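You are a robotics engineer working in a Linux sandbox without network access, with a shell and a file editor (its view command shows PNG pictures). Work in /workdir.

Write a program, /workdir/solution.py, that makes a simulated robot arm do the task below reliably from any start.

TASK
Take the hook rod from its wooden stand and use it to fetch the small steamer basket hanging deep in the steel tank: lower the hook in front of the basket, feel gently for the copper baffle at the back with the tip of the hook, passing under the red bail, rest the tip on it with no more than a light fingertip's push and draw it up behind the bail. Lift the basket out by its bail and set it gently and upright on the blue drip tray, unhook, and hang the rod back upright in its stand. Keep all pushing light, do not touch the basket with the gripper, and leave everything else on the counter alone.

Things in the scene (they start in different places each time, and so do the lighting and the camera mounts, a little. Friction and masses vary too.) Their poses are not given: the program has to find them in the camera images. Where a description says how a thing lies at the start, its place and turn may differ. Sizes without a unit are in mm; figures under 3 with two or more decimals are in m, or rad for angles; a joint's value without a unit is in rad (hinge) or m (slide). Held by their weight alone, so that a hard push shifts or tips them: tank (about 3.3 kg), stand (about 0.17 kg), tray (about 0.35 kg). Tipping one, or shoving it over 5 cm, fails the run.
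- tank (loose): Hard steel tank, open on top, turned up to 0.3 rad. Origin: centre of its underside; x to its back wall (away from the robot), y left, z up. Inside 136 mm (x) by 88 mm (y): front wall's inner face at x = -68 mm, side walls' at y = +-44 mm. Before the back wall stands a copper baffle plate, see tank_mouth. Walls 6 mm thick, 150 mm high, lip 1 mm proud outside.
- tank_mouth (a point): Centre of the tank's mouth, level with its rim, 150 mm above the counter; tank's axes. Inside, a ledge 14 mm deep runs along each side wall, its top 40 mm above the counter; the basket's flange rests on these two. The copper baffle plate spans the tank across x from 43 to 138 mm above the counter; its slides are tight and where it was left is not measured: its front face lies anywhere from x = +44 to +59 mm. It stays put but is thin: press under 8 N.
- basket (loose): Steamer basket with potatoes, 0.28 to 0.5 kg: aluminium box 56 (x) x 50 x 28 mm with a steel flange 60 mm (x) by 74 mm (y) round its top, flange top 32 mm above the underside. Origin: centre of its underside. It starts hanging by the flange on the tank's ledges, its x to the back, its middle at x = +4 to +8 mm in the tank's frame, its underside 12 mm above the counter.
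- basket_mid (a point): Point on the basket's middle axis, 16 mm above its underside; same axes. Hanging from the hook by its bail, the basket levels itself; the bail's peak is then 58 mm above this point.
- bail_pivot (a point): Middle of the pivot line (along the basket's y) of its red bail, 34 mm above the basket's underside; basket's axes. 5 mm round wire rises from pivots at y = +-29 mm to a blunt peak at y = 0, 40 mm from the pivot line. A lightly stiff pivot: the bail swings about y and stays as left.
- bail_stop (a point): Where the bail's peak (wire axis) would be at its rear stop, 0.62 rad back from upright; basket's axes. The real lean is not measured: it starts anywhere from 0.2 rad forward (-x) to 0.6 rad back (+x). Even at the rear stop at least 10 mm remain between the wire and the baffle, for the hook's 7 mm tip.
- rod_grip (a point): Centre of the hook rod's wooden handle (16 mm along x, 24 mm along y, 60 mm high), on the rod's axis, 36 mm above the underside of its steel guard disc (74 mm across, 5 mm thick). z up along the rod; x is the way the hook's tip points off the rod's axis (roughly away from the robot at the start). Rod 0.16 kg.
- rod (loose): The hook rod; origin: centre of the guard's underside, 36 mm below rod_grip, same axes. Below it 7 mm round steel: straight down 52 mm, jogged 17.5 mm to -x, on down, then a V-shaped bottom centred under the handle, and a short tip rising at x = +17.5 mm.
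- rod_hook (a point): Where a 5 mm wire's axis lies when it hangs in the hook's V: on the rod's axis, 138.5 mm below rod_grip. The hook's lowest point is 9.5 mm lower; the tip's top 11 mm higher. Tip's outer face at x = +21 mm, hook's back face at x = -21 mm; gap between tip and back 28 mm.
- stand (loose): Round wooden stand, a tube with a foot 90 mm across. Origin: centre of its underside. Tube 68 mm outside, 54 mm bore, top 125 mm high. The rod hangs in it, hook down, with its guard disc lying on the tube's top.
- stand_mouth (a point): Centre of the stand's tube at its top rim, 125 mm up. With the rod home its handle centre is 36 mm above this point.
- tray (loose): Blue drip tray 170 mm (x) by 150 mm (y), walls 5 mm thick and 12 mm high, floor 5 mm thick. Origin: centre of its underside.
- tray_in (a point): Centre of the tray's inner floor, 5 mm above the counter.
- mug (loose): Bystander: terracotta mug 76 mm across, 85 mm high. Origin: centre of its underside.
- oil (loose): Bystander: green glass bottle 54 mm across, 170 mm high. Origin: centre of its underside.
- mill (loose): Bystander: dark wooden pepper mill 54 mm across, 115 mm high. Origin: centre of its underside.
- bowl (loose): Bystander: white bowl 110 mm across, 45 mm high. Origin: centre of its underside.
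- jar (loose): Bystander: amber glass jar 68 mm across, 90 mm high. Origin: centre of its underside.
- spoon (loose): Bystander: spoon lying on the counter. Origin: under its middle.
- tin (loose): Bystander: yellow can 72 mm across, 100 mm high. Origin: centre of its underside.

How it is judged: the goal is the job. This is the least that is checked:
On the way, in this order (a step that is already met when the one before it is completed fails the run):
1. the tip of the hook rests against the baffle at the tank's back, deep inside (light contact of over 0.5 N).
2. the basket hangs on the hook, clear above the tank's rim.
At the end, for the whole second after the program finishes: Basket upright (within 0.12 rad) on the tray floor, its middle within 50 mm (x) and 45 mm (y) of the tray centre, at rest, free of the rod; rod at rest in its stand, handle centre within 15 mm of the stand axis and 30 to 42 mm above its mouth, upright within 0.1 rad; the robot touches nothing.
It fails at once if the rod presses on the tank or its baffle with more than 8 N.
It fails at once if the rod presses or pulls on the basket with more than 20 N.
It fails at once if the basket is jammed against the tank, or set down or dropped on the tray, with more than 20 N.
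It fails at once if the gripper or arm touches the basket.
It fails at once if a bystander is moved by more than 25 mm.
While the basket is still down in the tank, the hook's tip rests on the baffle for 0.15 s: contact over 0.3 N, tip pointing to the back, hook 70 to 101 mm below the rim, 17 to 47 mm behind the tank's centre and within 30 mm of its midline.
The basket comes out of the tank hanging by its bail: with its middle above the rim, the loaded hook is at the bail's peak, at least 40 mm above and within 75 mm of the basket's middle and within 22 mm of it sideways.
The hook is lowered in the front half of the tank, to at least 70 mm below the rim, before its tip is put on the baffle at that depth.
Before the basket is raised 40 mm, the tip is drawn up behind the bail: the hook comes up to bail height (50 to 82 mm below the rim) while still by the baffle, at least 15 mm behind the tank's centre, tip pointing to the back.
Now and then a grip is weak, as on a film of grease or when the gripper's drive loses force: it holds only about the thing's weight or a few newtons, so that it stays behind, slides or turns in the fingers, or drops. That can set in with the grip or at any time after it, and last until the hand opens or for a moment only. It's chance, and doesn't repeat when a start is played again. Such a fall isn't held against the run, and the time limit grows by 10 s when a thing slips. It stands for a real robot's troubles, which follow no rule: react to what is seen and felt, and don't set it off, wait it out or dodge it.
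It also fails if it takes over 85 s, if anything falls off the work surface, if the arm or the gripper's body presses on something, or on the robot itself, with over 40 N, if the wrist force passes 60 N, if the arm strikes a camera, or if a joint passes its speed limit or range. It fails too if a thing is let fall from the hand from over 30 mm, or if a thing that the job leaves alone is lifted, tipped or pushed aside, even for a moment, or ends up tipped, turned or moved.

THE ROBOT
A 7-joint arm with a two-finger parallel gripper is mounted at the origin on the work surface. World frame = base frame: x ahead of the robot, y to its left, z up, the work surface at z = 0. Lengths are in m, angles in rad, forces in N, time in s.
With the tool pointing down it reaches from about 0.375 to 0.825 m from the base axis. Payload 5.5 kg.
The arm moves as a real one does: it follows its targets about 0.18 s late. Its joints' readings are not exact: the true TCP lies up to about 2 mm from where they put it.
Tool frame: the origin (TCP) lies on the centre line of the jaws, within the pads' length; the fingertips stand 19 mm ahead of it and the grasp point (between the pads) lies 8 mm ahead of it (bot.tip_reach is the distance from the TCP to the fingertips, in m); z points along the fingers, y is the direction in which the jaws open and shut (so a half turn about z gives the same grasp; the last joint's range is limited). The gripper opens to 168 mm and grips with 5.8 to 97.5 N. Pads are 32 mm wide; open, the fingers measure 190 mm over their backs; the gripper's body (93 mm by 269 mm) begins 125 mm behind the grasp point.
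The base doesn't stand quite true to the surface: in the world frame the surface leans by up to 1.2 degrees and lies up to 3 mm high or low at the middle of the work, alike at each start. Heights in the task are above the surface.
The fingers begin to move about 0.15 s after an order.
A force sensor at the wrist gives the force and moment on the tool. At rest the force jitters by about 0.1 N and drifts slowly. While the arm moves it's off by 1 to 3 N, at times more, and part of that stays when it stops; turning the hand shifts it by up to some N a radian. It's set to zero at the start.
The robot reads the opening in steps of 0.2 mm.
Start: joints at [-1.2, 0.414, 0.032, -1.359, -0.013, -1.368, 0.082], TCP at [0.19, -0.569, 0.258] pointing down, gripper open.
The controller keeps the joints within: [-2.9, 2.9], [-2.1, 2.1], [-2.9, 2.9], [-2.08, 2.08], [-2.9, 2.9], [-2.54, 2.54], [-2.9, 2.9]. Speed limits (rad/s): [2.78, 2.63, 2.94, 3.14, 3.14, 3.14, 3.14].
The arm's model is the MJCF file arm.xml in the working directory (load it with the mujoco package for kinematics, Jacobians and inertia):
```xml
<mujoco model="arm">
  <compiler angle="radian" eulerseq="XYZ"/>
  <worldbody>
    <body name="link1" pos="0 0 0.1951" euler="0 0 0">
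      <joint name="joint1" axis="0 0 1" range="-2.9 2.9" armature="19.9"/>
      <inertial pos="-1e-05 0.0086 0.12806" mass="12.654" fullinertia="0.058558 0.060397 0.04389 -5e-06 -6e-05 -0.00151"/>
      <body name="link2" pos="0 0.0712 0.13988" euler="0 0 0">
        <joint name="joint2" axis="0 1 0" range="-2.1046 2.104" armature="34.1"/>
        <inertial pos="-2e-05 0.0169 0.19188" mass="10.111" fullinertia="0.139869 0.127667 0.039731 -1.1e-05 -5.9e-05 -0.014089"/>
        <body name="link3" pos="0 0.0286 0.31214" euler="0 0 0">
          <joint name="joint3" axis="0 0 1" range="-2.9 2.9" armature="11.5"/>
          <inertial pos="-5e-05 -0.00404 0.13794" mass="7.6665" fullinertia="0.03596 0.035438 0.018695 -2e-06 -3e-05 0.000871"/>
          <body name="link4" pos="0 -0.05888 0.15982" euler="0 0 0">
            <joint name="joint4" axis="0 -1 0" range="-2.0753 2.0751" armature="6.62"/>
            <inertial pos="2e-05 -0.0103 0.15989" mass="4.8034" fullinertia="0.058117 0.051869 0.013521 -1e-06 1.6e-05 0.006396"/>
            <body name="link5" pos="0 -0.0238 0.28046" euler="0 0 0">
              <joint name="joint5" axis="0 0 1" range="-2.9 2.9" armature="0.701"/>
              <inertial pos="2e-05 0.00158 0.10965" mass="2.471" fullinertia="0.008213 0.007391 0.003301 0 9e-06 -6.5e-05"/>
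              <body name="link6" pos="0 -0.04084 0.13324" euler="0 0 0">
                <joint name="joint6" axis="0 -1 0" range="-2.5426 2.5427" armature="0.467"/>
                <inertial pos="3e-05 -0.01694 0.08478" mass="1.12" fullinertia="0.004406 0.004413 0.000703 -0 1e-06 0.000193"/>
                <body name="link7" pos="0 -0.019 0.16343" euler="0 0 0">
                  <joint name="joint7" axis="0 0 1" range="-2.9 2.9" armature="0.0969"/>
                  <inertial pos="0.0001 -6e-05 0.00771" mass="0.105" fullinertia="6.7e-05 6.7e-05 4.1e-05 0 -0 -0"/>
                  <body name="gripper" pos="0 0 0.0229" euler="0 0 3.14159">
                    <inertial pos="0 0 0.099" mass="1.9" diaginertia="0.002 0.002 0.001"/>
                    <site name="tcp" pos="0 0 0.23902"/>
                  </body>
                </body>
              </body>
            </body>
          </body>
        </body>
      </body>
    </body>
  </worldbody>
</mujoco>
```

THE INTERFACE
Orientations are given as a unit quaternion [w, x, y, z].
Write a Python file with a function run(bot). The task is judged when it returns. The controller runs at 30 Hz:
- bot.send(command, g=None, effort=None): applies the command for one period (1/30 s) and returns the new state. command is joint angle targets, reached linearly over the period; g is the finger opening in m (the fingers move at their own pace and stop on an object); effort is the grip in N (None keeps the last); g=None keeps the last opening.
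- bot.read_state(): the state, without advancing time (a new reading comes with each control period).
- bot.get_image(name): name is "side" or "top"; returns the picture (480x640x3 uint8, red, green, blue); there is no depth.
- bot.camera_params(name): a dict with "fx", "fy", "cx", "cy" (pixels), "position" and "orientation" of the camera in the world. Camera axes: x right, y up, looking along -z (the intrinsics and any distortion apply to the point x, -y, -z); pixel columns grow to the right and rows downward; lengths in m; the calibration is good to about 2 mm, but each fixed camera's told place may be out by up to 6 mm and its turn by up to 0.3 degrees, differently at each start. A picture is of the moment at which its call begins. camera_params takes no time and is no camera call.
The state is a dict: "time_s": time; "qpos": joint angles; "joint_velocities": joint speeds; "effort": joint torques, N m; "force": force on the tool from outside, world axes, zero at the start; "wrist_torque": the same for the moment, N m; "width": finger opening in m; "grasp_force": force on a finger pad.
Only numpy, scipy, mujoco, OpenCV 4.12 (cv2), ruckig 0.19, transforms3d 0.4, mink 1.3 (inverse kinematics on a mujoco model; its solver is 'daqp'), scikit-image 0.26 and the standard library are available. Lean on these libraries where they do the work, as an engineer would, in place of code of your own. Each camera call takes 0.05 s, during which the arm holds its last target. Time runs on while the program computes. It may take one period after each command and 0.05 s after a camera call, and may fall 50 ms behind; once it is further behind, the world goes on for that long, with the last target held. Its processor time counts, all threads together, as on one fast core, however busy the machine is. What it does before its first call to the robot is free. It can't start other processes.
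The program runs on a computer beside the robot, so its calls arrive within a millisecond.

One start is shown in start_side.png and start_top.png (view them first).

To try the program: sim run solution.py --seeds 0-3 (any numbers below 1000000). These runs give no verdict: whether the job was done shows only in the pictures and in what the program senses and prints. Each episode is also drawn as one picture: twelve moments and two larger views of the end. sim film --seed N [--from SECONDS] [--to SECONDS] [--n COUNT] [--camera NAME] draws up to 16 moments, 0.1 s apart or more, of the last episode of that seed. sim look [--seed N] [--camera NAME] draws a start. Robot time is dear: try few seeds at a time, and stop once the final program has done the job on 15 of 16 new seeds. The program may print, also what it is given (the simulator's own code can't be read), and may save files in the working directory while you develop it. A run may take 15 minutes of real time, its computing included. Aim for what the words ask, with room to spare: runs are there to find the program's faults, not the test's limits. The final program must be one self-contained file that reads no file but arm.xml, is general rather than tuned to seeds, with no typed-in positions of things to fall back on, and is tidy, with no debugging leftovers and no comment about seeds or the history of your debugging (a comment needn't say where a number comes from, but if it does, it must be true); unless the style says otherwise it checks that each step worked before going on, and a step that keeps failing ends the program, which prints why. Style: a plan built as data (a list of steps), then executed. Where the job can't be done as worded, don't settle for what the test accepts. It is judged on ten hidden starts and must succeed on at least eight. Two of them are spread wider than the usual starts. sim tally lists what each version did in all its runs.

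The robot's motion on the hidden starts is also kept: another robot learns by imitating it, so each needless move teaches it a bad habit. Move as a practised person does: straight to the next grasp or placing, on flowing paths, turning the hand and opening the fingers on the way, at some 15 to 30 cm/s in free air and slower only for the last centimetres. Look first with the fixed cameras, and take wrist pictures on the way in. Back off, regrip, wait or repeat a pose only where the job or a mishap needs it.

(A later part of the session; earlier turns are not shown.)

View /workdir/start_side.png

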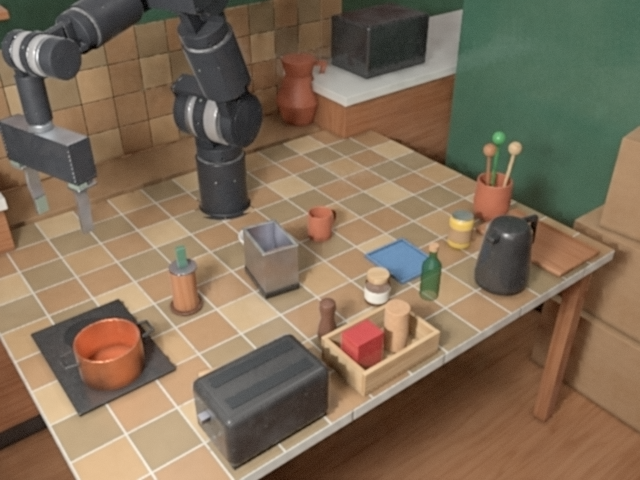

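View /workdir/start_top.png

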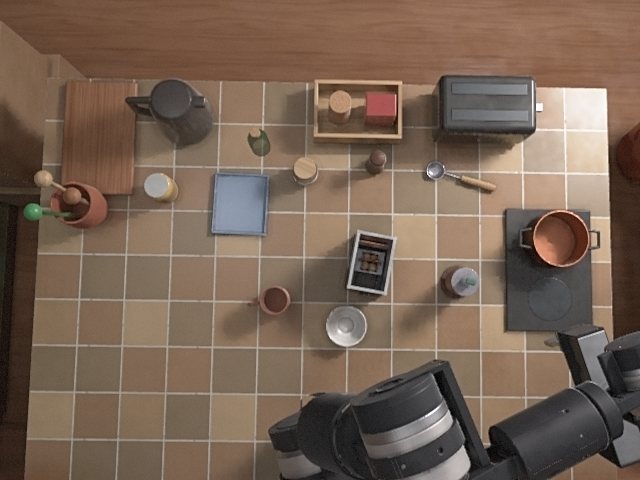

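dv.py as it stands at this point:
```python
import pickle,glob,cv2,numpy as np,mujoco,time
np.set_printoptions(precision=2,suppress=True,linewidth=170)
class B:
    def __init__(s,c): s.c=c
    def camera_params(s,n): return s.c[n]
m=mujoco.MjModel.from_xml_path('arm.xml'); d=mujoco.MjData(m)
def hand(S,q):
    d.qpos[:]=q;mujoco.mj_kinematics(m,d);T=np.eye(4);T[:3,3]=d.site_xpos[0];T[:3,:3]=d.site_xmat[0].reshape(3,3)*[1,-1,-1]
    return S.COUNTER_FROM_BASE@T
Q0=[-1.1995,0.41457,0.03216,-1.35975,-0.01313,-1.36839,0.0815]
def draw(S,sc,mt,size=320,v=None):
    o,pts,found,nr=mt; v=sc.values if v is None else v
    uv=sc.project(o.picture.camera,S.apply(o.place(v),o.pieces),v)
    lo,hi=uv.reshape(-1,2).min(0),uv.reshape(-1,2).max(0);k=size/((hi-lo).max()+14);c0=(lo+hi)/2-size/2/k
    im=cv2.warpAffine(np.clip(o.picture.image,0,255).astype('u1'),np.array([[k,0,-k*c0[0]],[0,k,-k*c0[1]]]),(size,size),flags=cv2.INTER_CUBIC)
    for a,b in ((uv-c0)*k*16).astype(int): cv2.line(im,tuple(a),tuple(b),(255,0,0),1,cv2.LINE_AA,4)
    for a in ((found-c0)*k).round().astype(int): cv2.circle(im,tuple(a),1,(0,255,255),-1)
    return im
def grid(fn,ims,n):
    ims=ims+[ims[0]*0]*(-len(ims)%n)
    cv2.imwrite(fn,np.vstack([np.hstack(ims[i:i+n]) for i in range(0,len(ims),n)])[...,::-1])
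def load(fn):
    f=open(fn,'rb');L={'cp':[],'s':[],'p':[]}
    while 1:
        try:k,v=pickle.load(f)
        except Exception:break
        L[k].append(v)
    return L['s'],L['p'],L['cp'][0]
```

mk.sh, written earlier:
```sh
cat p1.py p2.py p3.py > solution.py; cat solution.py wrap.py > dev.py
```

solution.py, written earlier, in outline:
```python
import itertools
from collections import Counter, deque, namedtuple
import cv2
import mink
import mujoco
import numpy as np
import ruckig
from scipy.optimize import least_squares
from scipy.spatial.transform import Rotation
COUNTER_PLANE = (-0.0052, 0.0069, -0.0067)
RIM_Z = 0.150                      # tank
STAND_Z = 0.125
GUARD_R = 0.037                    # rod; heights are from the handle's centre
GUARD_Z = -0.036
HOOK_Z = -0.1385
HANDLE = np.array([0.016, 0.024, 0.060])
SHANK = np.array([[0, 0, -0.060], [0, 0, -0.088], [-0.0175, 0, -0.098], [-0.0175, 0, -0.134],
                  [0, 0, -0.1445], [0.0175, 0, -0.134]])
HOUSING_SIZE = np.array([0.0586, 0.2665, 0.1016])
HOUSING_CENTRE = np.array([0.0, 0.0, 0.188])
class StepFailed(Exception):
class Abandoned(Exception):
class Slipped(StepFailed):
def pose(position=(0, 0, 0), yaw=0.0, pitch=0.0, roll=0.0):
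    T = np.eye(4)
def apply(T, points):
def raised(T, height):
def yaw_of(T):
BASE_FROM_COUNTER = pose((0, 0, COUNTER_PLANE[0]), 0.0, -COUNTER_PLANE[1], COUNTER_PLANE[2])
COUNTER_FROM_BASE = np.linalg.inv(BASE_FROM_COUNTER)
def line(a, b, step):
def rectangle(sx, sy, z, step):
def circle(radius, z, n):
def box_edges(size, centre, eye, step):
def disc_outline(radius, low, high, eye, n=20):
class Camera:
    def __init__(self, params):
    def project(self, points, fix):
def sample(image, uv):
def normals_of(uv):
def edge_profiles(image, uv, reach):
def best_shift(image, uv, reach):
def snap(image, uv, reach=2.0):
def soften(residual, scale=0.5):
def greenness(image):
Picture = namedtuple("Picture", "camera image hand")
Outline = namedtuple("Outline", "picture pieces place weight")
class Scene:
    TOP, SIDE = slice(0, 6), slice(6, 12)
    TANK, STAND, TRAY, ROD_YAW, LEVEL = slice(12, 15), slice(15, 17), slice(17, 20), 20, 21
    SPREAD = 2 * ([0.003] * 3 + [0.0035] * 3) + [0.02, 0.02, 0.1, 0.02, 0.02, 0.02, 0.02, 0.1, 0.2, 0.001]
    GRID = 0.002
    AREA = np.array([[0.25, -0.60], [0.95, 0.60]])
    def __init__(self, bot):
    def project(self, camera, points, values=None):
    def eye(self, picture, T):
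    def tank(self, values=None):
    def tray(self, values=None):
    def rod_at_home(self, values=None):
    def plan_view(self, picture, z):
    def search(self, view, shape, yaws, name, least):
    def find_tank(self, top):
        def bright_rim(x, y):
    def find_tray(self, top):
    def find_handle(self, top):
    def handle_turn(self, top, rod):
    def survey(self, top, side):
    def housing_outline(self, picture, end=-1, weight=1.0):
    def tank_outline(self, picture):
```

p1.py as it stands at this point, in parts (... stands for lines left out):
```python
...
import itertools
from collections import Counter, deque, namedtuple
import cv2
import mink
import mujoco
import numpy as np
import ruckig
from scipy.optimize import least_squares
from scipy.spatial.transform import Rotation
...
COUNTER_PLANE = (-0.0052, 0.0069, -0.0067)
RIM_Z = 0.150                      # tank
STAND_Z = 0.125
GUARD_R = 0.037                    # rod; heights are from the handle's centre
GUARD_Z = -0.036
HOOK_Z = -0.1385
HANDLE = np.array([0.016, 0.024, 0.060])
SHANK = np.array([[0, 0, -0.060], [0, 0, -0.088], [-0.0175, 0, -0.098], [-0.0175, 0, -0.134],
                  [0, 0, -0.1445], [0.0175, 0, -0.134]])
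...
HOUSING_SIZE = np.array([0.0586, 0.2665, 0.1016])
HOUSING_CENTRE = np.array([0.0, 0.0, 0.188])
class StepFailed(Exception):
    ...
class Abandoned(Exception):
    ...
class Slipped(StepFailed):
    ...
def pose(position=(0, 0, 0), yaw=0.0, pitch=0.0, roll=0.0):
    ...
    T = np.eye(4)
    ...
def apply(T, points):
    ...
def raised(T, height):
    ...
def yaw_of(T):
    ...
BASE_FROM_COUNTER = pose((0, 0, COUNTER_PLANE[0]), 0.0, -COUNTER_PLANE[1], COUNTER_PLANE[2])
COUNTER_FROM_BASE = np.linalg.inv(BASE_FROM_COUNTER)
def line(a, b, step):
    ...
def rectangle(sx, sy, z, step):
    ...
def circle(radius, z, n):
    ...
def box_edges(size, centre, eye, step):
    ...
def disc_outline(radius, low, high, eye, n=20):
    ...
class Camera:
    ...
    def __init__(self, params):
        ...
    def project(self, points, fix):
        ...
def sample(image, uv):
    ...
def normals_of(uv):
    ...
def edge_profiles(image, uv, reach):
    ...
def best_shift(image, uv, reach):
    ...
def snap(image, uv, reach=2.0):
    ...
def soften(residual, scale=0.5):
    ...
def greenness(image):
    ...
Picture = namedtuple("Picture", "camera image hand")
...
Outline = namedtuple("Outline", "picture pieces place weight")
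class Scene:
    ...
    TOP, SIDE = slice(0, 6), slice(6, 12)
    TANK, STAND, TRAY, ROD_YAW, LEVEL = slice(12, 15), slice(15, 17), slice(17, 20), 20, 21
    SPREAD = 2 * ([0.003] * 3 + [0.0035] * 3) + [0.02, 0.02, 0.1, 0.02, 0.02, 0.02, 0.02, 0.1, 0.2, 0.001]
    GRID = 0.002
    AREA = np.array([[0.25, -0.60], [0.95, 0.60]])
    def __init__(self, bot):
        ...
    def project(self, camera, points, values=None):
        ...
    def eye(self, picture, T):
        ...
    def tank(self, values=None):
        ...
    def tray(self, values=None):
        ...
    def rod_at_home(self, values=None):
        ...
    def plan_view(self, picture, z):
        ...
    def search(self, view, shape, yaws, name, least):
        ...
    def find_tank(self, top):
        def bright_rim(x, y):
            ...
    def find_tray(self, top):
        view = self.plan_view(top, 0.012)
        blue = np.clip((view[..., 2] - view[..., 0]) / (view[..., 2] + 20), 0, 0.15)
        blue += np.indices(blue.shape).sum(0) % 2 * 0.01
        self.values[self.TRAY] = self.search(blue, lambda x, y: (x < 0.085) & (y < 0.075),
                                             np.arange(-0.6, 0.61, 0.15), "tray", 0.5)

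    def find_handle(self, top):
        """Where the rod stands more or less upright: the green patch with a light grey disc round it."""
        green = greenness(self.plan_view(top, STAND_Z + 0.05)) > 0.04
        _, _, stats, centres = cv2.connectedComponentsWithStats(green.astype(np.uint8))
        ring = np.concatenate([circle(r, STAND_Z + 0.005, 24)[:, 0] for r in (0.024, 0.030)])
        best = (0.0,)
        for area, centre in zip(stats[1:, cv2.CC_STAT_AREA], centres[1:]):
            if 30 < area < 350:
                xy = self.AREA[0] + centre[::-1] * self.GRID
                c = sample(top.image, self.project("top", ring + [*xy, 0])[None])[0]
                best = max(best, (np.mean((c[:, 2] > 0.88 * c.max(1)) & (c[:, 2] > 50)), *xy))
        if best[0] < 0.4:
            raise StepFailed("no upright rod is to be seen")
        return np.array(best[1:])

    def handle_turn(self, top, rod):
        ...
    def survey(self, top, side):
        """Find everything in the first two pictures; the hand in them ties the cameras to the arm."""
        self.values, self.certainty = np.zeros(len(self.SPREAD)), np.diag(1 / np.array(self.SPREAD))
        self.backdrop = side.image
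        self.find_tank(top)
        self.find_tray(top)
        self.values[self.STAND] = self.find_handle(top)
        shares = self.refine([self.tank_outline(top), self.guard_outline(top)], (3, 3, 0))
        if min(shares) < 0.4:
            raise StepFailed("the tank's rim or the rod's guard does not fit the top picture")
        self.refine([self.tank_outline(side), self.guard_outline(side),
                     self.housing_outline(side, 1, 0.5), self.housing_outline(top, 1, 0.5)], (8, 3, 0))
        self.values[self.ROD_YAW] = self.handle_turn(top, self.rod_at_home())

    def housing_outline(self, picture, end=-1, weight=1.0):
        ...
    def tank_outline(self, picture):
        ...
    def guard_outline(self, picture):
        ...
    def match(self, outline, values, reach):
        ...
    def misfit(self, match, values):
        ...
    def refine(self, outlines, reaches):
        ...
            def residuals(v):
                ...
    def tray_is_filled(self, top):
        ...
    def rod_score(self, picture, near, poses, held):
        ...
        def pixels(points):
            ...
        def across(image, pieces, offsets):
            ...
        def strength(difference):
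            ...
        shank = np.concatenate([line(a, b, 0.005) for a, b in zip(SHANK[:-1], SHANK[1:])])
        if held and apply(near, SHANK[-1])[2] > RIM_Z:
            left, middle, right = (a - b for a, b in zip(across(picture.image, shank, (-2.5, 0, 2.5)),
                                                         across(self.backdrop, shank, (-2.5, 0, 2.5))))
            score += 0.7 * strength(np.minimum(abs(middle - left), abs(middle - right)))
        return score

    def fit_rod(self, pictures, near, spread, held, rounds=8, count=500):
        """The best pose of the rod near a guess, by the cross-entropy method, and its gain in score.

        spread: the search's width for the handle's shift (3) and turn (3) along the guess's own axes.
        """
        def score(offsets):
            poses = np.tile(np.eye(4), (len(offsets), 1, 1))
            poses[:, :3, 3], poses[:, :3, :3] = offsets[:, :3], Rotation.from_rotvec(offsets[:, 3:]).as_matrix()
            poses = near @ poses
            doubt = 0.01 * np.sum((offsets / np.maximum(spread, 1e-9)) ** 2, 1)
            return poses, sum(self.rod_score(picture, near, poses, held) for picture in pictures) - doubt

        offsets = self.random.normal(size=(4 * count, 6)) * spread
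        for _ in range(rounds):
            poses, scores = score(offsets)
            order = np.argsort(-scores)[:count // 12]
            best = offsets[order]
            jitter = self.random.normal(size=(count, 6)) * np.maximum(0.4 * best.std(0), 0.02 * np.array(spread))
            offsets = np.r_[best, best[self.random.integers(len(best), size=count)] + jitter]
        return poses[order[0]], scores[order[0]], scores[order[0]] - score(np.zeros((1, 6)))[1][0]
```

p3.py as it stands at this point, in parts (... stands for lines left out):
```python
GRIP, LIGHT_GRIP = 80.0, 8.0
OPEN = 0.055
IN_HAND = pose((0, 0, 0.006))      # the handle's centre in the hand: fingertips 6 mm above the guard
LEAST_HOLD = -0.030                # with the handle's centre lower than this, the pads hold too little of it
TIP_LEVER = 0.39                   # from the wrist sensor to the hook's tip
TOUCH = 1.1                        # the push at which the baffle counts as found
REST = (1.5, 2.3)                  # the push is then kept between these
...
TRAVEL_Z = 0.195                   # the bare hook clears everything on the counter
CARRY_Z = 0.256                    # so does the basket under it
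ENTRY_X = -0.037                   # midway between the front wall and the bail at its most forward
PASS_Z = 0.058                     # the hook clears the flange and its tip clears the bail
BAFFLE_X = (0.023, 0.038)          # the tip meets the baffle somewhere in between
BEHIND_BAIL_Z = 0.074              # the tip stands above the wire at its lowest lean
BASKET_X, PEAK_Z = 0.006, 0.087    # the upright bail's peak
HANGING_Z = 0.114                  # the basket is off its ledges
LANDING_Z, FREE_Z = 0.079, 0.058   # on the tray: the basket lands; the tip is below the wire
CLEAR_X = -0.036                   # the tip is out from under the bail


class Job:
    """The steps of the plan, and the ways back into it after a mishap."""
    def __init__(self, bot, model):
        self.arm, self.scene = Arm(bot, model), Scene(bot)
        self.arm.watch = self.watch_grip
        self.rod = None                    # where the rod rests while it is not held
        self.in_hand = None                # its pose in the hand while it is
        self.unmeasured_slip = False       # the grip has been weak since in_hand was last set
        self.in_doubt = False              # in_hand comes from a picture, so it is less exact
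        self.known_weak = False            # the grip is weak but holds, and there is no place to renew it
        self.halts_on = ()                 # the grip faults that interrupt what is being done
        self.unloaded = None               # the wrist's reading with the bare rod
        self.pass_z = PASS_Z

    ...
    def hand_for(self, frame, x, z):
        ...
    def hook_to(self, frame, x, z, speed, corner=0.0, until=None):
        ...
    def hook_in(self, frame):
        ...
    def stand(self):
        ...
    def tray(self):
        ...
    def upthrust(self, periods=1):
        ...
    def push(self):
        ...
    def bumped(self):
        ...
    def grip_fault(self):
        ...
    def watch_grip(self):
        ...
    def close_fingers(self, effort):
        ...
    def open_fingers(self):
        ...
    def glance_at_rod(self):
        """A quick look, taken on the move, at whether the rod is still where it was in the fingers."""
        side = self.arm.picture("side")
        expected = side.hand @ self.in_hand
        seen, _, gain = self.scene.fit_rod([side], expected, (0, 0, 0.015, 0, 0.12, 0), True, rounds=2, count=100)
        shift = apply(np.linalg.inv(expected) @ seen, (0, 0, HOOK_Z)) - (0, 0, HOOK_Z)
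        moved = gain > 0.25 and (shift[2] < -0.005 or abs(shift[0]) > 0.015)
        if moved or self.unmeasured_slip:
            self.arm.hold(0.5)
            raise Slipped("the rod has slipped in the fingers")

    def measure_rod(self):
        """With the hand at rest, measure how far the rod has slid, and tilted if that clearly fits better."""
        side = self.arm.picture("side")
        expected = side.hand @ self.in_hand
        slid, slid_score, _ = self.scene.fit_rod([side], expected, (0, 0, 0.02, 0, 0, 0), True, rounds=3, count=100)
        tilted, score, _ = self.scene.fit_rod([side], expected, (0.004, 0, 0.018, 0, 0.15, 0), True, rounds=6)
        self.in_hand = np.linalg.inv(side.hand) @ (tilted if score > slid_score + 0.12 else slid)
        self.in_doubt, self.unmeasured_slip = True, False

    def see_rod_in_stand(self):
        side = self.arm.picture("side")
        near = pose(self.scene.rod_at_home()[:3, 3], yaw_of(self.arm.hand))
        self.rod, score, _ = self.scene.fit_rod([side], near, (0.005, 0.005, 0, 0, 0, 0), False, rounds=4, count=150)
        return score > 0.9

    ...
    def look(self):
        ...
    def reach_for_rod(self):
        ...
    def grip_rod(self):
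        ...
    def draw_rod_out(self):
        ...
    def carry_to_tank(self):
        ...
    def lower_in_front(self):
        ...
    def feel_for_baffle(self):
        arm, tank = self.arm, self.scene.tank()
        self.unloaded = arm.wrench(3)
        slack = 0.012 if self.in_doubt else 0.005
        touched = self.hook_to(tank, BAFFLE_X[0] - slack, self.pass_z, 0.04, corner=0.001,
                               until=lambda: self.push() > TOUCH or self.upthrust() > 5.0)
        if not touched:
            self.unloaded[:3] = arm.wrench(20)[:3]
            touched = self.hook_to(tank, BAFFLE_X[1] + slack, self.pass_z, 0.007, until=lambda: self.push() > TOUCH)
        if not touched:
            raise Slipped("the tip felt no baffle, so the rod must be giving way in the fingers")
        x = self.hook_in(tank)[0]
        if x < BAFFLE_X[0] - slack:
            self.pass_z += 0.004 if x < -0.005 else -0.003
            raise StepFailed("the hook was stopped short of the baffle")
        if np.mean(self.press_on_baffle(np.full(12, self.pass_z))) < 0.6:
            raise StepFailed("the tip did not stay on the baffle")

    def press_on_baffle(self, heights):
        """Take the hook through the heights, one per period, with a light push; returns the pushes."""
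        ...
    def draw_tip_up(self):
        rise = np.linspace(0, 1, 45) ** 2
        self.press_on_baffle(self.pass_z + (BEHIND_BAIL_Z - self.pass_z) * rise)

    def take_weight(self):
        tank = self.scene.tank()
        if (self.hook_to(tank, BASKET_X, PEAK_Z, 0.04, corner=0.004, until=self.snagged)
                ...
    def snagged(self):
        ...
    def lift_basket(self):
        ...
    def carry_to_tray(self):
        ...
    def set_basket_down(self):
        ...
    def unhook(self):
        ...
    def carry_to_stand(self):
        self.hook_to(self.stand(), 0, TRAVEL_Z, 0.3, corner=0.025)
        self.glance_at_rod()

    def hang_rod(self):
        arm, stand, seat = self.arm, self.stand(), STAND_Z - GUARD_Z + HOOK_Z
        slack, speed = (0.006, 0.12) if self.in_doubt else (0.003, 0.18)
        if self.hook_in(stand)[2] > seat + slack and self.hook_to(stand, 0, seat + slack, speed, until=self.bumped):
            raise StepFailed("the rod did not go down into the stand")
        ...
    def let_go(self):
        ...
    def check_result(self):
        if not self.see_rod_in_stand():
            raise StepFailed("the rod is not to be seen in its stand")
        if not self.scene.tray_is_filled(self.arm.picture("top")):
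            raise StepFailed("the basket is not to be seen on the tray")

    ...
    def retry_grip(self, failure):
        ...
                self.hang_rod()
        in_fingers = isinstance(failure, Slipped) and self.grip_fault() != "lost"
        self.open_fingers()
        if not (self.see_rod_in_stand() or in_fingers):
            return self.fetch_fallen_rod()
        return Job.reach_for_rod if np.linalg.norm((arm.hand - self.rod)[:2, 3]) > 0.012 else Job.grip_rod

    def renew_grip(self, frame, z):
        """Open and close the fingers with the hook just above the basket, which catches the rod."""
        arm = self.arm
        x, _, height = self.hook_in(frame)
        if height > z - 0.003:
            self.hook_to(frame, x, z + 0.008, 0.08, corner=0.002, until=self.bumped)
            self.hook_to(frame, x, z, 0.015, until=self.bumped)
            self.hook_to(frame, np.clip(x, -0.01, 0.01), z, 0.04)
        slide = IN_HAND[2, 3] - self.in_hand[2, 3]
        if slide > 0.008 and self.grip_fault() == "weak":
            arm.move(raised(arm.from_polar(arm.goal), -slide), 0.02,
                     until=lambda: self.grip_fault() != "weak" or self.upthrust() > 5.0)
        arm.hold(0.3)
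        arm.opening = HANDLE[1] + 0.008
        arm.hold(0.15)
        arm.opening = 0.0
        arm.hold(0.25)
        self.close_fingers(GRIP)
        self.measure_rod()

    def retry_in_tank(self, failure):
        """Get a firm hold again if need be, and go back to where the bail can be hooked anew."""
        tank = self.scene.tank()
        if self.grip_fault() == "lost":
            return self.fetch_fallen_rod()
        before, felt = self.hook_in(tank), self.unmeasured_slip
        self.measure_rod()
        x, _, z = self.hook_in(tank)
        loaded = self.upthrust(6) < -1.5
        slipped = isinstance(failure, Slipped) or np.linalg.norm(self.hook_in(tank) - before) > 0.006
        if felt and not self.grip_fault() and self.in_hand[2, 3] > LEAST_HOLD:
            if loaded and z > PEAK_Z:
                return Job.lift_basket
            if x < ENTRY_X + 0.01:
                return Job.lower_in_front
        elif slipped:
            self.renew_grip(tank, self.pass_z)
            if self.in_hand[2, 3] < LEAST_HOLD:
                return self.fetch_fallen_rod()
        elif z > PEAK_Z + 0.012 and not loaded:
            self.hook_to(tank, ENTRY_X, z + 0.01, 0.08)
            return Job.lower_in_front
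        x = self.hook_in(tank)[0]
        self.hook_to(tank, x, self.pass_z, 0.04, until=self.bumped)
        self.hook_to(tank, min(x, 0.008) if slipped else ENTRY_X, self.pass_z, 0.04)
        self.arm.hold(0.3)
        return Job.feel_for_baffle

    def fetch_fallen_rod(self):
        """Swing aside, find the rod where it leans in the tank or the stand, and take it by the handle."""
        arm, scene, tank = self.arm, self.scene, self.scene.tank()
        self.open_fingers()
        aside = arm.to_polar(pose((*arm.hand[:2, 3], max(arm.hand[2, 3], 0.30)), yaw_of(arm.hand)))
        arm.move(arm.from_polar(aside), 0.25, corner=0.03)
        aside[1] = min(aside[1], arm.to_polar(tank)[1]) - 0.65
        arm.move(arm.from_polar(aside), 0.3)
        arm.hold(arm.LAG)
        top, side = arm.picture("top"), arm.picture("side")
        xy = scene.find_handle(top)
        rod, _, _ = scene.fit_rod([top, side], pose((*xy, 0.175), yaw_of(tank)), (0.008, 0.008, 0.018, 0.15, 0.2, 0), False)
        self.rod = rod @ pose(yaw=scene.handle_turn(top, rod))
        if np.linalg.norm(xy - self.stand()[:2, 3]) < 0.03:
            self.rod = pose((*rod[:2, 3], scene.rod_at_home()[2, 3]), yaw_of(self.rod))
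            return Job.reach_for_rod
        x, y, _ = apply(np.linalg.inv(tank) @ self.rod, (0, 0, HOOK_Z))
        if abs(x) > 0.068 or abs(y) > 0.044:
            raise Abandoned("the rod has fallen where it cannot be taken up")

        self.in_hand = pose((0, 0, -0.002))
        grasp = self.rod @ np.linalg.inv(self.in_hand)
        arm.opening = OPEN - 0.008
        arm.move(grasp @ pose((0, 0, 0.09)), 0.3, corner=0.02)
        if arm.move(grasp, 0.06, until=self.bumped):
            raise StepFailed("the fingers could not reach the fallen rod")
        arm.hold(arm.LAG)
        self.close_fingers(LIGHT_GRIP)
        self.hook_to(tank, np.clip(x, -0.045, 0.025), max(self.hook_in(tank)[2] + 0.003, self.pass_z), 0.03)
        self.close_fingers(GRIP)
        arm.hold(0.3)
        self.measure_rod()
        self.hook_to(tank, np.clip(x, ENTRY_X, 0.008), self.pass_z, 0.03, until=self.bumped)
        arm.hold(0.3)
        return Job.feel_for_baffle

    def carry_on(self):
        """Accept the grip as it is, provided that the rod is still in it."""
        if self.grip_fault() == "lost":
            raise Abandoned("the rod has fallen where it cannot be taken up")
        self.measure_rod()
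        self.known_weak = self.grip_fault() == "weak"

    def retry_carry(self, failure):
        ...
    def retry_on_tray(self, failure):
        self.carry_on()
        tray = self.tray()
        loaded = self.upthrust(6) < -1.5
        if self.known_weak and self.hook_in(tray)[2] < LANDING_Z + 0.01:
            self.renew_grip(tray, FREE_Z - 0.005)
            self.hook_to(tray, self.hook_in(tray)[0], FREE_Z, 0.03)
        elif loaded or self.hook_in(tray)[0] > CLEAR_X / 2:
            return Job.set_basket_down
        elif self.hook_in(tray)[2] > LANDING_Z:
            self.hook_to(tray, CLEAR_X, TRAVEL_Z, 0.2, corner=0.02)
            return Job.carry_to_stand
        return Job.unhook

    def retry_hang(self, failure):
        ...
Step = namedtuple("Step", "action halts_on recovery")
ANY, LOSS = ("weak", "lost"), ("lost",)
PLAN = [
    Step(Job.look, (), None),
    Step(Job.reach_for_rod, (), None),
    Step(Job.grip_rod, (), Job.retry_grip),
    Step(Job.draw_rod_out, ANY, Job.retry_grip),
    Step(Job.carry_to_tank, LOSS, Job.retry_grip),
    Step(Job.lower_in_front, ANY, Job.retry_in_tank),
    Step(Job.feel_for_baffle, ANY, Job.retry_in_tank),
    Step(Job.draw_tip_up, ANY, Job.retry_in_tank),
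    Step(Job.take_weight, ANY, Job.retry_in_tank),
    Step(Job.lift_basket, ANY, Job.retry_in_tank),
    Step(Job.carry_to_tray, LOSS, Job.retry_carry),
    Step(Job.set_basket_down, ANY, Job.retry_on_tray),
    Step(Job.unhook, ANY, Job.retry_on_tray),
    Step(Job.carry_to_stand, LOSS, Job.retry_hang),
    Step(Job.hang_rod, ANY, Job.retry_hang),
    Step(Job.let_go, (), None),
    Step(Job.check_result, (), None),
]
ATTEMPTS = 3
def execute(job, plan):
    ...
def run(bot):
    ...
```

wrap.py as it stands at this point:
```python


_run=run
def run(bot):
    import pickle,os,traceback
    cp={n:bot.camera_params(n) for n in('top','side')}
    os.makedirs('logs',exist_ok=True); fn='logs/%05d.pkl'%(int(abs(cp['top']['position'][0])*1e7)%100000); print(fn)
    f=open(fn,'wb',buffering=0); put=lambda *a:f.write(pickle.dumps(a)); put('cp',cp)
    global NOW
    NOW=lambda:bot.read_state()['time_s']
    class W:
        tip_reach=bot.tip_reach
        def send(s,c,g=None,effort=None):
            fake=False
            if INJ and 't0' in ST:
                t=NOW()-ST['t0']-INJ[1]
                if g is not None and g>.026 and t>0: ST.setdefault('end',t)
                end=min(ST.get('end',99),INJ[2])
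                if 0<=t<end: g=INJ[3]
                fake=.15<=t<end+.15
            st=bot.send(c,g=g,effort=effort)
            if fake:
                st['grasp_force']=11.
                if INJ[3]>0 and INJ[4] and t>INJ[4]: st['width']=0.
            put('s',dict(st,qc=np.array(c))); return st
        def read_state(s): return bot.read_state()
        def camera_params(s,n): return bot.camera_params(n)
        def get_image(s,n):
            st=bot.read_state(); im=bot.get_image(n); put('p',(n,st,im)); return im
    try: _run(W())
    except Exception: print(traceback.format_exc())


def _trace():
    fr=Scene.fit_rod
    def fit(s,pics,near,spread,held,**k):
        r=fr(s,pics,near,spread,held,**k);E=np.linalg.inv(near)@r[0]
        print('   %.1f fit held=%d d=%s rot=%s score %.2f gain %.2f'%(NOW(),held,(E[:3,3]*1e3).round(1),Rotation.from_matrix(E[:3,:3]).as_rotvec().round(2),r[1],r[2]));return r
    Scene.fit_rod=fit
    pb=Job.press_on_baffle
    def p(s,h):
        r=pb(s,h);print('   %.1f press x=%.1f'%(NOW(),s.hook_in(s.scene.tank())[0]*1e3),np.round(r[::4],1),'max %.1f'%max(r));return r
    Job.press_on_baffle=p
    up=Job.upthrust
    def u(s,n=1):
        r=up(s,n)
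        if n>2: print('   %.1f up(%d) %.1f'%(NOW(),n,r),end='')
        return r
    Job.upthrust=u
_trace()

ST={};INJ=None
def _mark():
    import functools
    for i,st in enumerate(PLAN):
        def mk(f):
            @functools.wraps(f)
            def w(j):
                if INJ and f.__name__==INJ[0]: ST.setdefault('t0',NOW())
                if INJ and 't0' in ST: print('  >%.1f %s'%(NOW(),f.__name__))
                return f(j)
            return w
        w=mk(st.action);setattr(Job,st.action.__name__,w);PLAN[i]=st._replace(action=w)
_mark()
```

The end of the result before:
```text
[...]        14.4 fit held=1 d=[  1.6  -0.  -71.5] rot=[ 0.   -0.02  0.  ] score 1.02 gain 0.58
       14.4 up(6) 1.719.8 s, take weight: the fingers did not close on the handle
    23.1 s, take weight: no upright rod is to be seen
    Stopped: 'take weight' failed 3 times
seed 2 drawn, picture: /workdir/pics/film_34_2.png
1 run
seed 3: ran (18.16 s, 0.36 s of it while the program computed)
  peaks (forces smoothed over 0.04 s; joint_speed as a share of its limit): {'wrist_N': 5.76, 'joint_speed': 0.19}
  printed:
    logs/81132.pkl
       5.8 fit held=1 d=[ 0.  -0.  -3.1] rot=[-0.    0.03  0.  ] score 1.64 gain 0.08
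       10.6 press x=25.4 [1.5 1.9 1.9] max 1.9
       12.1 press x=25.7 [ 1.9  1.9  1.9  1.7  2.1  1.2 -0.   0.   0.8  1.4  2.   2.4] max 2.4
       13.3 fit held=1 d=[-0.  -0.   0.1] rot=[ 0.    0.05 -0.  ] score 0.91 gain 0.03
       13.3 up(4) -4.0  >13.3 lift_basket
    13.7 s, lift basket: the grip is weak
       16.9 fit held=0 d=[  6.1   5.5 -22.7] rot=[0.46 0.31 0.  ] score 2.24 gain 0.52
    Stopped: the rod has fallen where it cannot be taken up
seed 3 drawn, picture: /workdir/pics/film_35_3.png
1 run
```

```bash
cd /workdir; cat > v.py <<'E'
from dv import *
import solution as S,sys
ims=[]
for f in sys.argv[1:]:
  log,pics,cp=load(f);sc=S.Scene(B(cp));P=[S.Picture(n,im.astype('f4'),hand(S,st['qpos'])) for n,st,im in pics]
  sc.survey(*P[:2]);sc.refine([sc.housing_outline(p) for p in P[2:4]],(2,0))
  for p in P[-4:]:
    k=5;c0=sc.project(p.camera,S.apply(sc.tank(),[0,0,.15]))-[45,45]
    ims.append(cv2.warpAffine(p.image.astype('u1'),np.array([[k,0,-k*c0[0]],[0,k,-k*c0[1]]]),(450,450),flags=cv2.INTER_CUBIC))
grid('z.png',ims,4)
E
python v.py logs/94726.pkl logs/81132.pkl; mkdir -p keep; cp logs/94726.pkl keep/d2.pkl; cp logs/81132.pkl keep/d3.pkl; sim tally | tail -8
```

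View /workdir/z.png

```text
version 5, dev.py: 1 runs, on seeds 0; peak wrist force 3 N, highest fall 0 mm, largest shift of a thing to be left alone 0 mm
version 6, dev.py: 3 runs, on seeds 0-2; peak wrist force 63 N, highest fall 2 mm, largest shift of a thing to be left alone 0 mm
version 7, dev.py: 4 runs, on seeds 3-6; peak wrist force 14 N, highest fall 2 mm, largest shift of a thing to be left alone 0 mm
version 8, dev.py: 8 runs, on seeds 7-14; peak wrist force 14 N, highest fall 2 mm, largest shift of a thing to be left alone 0 mm
version 9, inj_1.py: 1 runs, on seeds 1; peak wrist force 7 N, highest fall 4 mm, largest shift of a thing to be left alone 0 mm
version 10, inj_2.py: 1 runs, on seeds 2; peak wrist force 9 N, highest fall 46 mm, largest shift of a thing to be left alone 0 mm
version 11, inj_3.py: 1 runs, on seeds 3; peak wrist force 6 N, highest fall 54 mm, largest shift of a thing to be left alone 0 mm
The program as it stands hasn't run.
```

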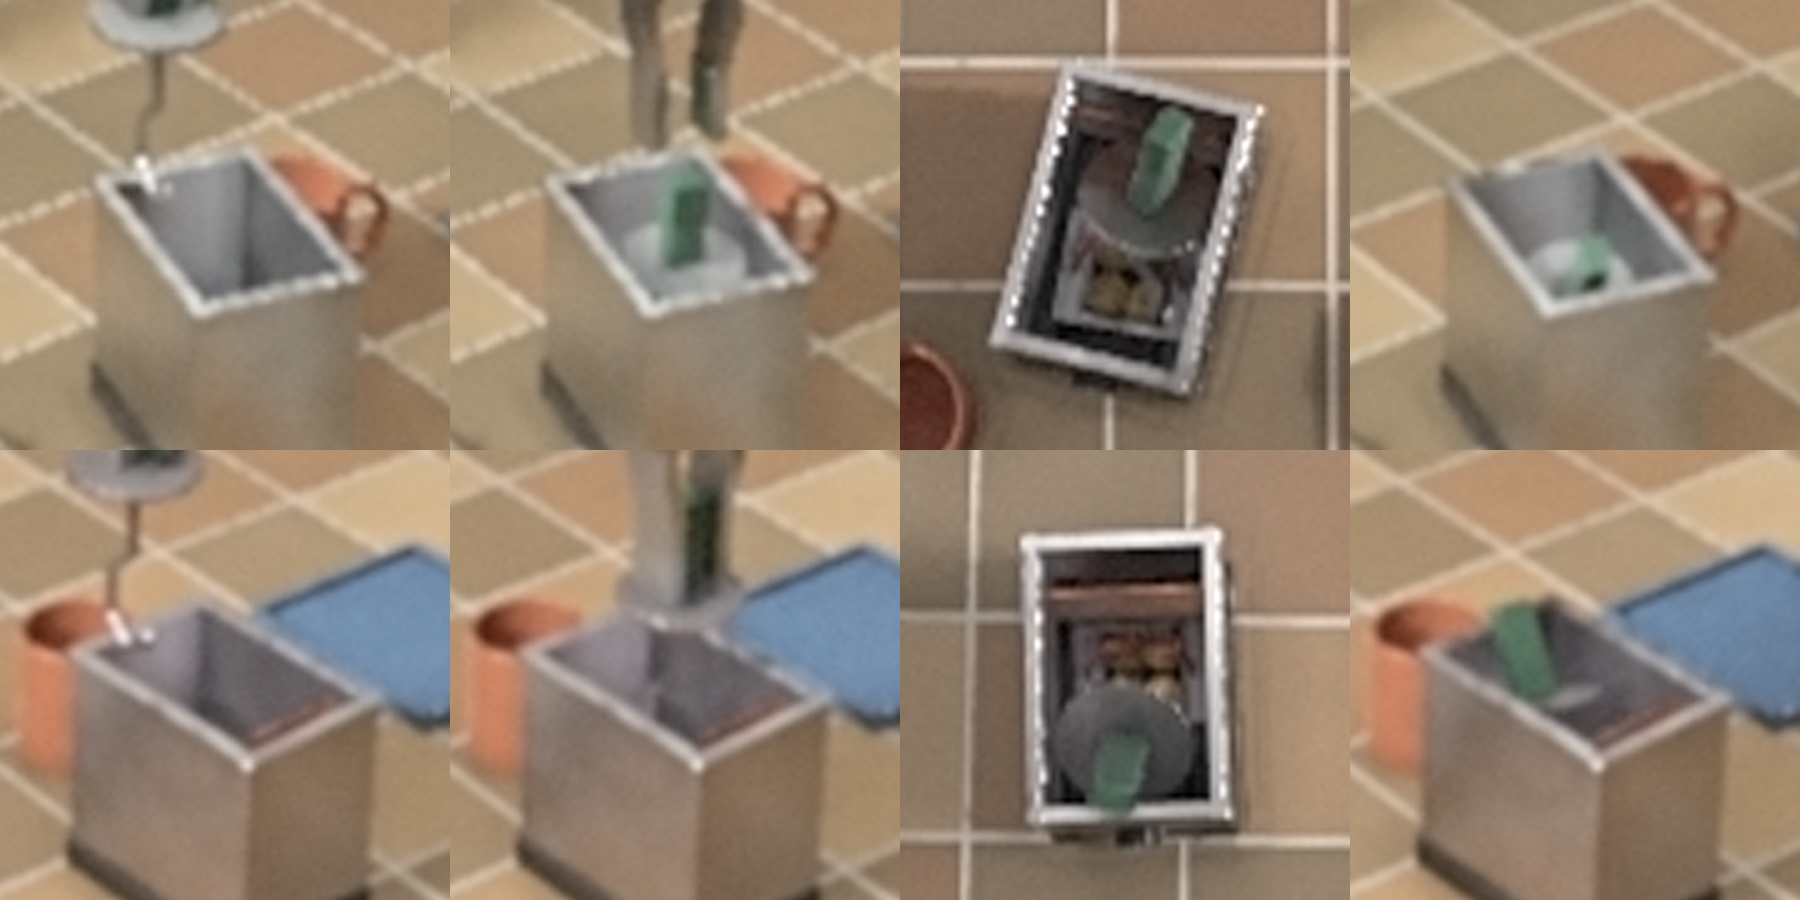

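```bash
cd /workdir; python - <<'E'
s=open('p1.py').read()
a=s.index("    def fit_rod(")
s=s[:a]+'''    def best_pose(self, score, near, spread, rounds, count):
        """The best-scoring pose near a guess, by the cross-entropy method, with its score.

        spread is the search's width for shift (3) and turn (3) along the guess's own axes.
        """
        offsets = self.random.normal(size=(4 * count, 6)) * spread
        for _ in range(rounds):
            poses = np.tile(np.eye(4), (len(offsets), 1, 1))
            poses[:, :3, 3], poses[:, :3, :3] = offsets[:, :3], Rotation.from_rotvec(offsets[:, 3:]).as_matrix()
            poses = near @ poses
            scores = score(poses) - 0.01 * np.sum((offsets / np.maximum(spread, 1e-9)) ** 2, 1)
            order = np.argsort(-scores)[:count // 12]
            best = offsets[order]
            jitter = self.random.normal(size=(count, 6)) * np.maximum(0.4 * best.std(0), 0.02 * np.array(spread))
            offsets = np.r_[best, best[self.random.integers(len(best), size=count)] + jitter]
        return poses[order[0]], scores[order[0]]

    def fit_rod(self, side, near, spread, held, rounds=3, count=100):
        """The rod's pose in a side picture, its score, and how much that is above the guess's."""
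        rod, score = self.best_pose(lambda poses: self.rod_score(side, near, poses, held), near, spread, rounds, count)
        return rod, score, score - self.rod_score(side, near, near[None], held)[0]

    def find_rod_in_tank(self, top, side):
        """The pose of a rod that leans in the tank: its handle must cover the green in both pictures."""
        tank, patches = self.tank(), []
        for picture in (top, side):
            mouth = self.project(picture.camera, apply(tank, np.r_[rectangle(0.17, 0.09, 0.13, 1)[:, 0],
                                                                    rectangle(0.17, 0.09, 0.22, 1)[:, 0]]))
            window = cv2.fillConvexPoly(np.zeros(picture.image.shape[:2], np.uint8), cv2.convexHull(mouth.astype(np.int32)), 1)
            green = np.argwhere((greenness(picture.image) > 0.05) & (window > 0))[:, ::-1]
            if len(green) < 20:
                raise Abandoned("the rod has fallen where it cannot be taken up")
            patches.append(green[self.random.integers(len(green), size=40)])
        near = tank @ pose((0, 0, 0.165))
        axis = np.array([[0, 0, z, 1] for z in np.linspace(-0.026, 0.026, 6)])

        def score(poses):
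            hook = (np.linalg.inv(tank) @ poses @ [0, 0, HOOK_Z, 1])[:, :3]
            total = -50 * np.clip(abs(hook - (0, 0, 0.035)) - (0.05, 0.018, 0.022), 0, None).sum(1)
            for picture, green in zip((top, side), patches):
                uv = self.project(picture.camera, np.einsum("nij,kj->nki", poses[:, :3], axis))
                distance = np.linalg.norm(uv[:, :, None] - green, axis=3)
                total -= 0.15 * (distance.min(1).clip(0, 25).mean(1) + 0.5 * distance.min(2).clip(0, 25).mean(1))
            return total + 1.5 * self.rod_score(top, near, poses, False)

        rod, _ = self.best_pose(score, near, (0.035, 0.012, 0.018, 0.12, 0.35, 0), 10, 500)
        return rod @ pose(yaw=self.handle_turn(top, rod))
'''
s=s.replace("def find_handle(self, top):\n        \"\"\"Where the rod stands more or less upright: the green","def find_rod(self, top):\n        \"\"\"The green").replace('"no upright rod is to be seen"','"the rod is not to be seen in its stand"').replace("        return np.array(best[1:])\n","        self.values[self.STAND] = best[1:]\n").replace("self.values[self.STAND] = self.find_handle(top)","self.find_rod(top)")
open('p1.py','w').write(s)

s=open('p3.py').read()
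s=s.replace("fit_rod([side], expected, (0, 0, 0.015, 0, 0.12, 0), True, rounds=2, count=100)","fit_rod(side, expected, (0, 0, 0.015, 0, 0.12, 0), True, rounds=2)")
s=s.replace("fit_rod([side], expected, (0, 0, 0.02, 0, 0, 0), True, rounds=3, count=100)","fit_rod(side, expected, (0, 0, 0.02, 0, 0, 0), True)")
s=s.replace("fit_rod([side], expected, (0.004, 0, 0.018, 0, 0.15, 0), True, rounds=6)","fit_rod(side, expected, (0.004, 0, 0.018, 0, 0.15, 0), True, 6, 500)")
s=s.replace("fit_rod([side], near, (0.005, 0.005, 0, 0, 0, 0), False, rounds=4, count=150)","fit_rod(side, near, (0.005, 0.005, 0, 0, 0, 0), False)")
a=s.index("    def renew_grip");b=s.index("    def retry_in_tank")
s=s[:a]+'''    def renew_grip(self):
        """With the hook resting on something, push the handle back up the weak fingers, then open and close them."""
        arm = self.arm
        slide = IN_HAND[2, 3] - self.in_hand[2, 3]
        if slide > 0.008 and self.grip_fault() == "weak":
            arm.move(raised(arm.hand, 0.003 - slide), 0.025,
                     until=lambda: self.grip_fault() != "weak" or self.upthrust() > 6.0)
        arm.hold(0.3)
        arm.opening = HANDLE[1] + 0.008
        arm.hold(0.15)
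        arm.opening = 0.0
        arm.hold(0.25)
        self.close_fingers(GRIP)
        self.measure_rod()

'''+s[b:]
s=s.replace('''            self.renew_grip(tank, self.pass_z)
''','''            if z > self.pass_z - 0.005:
                self.hook_to(tank, x, self.pass_z, 0.08, until=self.bumped)
                self.hook_to(tank, BASKET_X, self.pass_z, 0.04, corner=0.001)
                self.hook_to(tank, BASKET_X, BASKET_FLOOR_Z, 0.02, until=lambda: self.upthrust() > 4.0)
            self.renew_grip()
''')
s=s.replace("HANGING_Z = 0.114 ","BASKET_FLOOR_Z = 0.030             # the hook is just above the basket's floor\nHANGING_Z = 0.114 ")
s=s.replace('''        if self.known_weak and self.hook_in(tray)[2] < LANDING_Z + 0.01:
            self.renew_grip(tray, FREE_Z - 0.005)
''','''        if self.hook_in(tray)[2] < FREE_Z - 0.008:
            if self.known_weak:
                self.renew_grip()
''')
a=s.index("    def fetch_fallen_rod");b=s.index("    def carry_on")
s=s[:a]+'''    def fetch_fallen_rod(self):
        """Swing aside, find the rod where it leans in the tank, take it by the handle and right it."""
        arm, tank = self.arm, self.scene.tank()
        self.open_fingers()
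        aside = arm.to_polar(pose((*arm.hand[:2, 3], max(arm.hand[2, 3], 0.28)), yaw_of(tank)))
        arm.move(arm.from_polar(aside), 0.25, corner=0.03)
        aside[1] = arm.to_polar(tank)[1] - 0.6
        arm.move(arm.from_polar(aside), 0.3)
        arm.hold(arm.LAG)
        rod = self.scene.find_rod_in_tank(arm.picture("top"), arm.picture("side"))

        self.in_hand = pose((0, 0, -0.012))
        grasp = rod @ np.linalg.inv(self.in_hand)
        arm.opening = OPEN - 0.008
        arm.move(grasp @ pose((0, 0, 0.11)), 0.3, corner=0.03)
        arm.move(grasp @ pose((0, 0, 0.04)), 0.15, corner=0.003)
        if arm.move(grasp, 0.03, until=lambda: self.upthrust() > 6.0):
            arm.move(grasp @ pose((0, 0, 0.09)), 0.15)
            raise StepFailed("the fingers could not reach the fallen rod")
        arm.hold(arm.LAG)
        self.close_fingers(LIGHT_GRIP)
        x = np.clip(self.hook_in(tank)[0], -0.045, 0.010)
        self.hook_to(tank, x, self.pass_z, 0.05)
        self.close_fingers(GRIP)
        arm.hold(0.3)
        self.measure_rod()
        self.hook_to(tank, x, self.pass_z, 0.03, until=self.bumped)
        arm.hold(0.3)
        return Job.feel_for_baffle

'''+s[b:]
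s=s.replace('''        slack = 0.012 if self.in_doubt else 0.005
        touched = self.hook_to(tank, BAFFLE_X[0] - slack,''','''        slack = 0.012 if self.in_doubt else 0.005
        touched = self.hook_to(tank, BAFFLE_X[0] - slack,''').replace("BAFFLE_X[1] + slack,","BAFFLE_X[1] + 1.5 * slack,")
s=s.replace('''            raise StepFailed("the tip did not stay on the baffle")
''','''            raise StepFailed("the tip did not stay on the baffle")
        if not self.in_doubt:
            self.baffle_x = (x, x)
''')
s=s.replace('''self.pass_z) * rise)
''','''self.pass_z) * rise)
        if self.in_doubt:      # the baffle shows the rod's tilt in the fingers better than a picture does
            x = self.hook_in(self.scene.tank())[0]
            self.in_hand = self.in_hand @ pose(pitch=(np.clip(x, *self.baffle_x) - x) / HOOK_Z)
''')
s=s.replace("        self.pass_z = PASS_Z\n","        self.pass_z, self.baffle_x = PASS_Z, BAFFLE_X\n")
s=s.replace('''        self.hook_to(self.stand(), 0, TRAVEL_Z, 0.3, corner=0.025)
        self.glance_at_rod()
''','''        self.hook_to(self.stand(), 0, TRAVEL_Z, 0.3, corner=0.025)
        if self.in_doubt:
            self.arm.hold(0.5)
            self.carry_on()
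            self.hook_to(self.stand(), 0, STAND_Z + 0.03, 0.15, corner=0.01)
        else:
            self.glance_at_rod()
''')
open('p3.py','w').write(s)
s=open('wrap.py').read()
s=s.replace("def fit(s,pics,near,spread,held,**k):\n        r=fr(s,pics,near,spread,held,**k)","def fit(s,pics,near,spread,held,*a,**k):\n        r=fr(s,pics,near,spread,held,*a,**k)")
open('wrap.py','w').write(s)
E
sh mk.sh; cat > v2.py <<'E'
from dv import *
import solution as S,sys,itertools
ims=[]
for f in sys.argv[1:]:
  log,pics,cp=load(f);sc=S.Scene(B(cp));P=[S.Picture(n,im.astype('f4'),hand(S,st['qpos'])) for n,st,im in pics]
  sc.survey(*P[:2]);sc.refine([sc.housing_outline(p) for p in P[2:4]],(2,0))
  i=[k for k in range(4,len(P)-1) if P[k].camera=='top'][0]
  for _ in range(3):
    t0=time.process_time();T=sc.find_rod_in_tank(*P[i:i+2]);E=np.linalg.inv(sc.tank())@T
    print(E[:3,3]*1e3,S.apply(E,[0,0,S.HOOK_Z])*1e3,S.Rotation.from_matrix(E[:3,:3]).as_euler('ZYX'),time.process_time()-t0)
  for p in P[i:i+2]:
    k=5;c0=sc.project(p.camera,S.apply(sc.tank(),[0,0,.15]))-[45,45]
    im=cv2.warpAffine(p.image.astype('u1'),np.array([[k,0,-k*c0[0]],[0,k,-k*c0[1]]]),(450,450),flags=cv2.INTER_CUBIC)
    for Q in (S.SHANK,S.circle(.037,-.033,30)[:,0],np.array(list(itertools.product((-.5,.5),repeat=3)))*S.HANDLE):
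        for a in ((sc.project(p.camera,S.apply(T,Q))-c0)*k).round().astype(int): cv2.circle(im,tuple(a),2,(255,0,255),-1)
    ims.append(im)
grid('z.png',ims,4)
E
python v2.py keep/d2.pkl keep/d3.pkl
```

View /workdir/z.png

```text
[ 35.48  -5.6  147.33] [-37.43  -7.02  29.59] [1.15 0.26 0.5 ] 0.2628062309999999
[ 35.75  -7.23 144.1 ] [-37.63  -1.94  26.75] [-1.13  0.3  -0.48] 0.2633173019999999
[ 35.95  -7.24 148.14] [-38.7   -2.84  31.56] [1.15 0.22 0.53] 0.2677143430000002
[-45.98   4.47 143.06] [13.38 -0.36 18.02] [-1.04 -0.27  0.36] 0.2721966739999999
[-48.66   7.95 146.41] [ 9.46  5.22 20.72] [-0.39 -0.41  0.14] 0.2701781240000001
[-47.22   2.61 143.9 ] [15.35  4.72 20.35] [ 0.23 -0.46 -0.09] 0.27093238399999997
```

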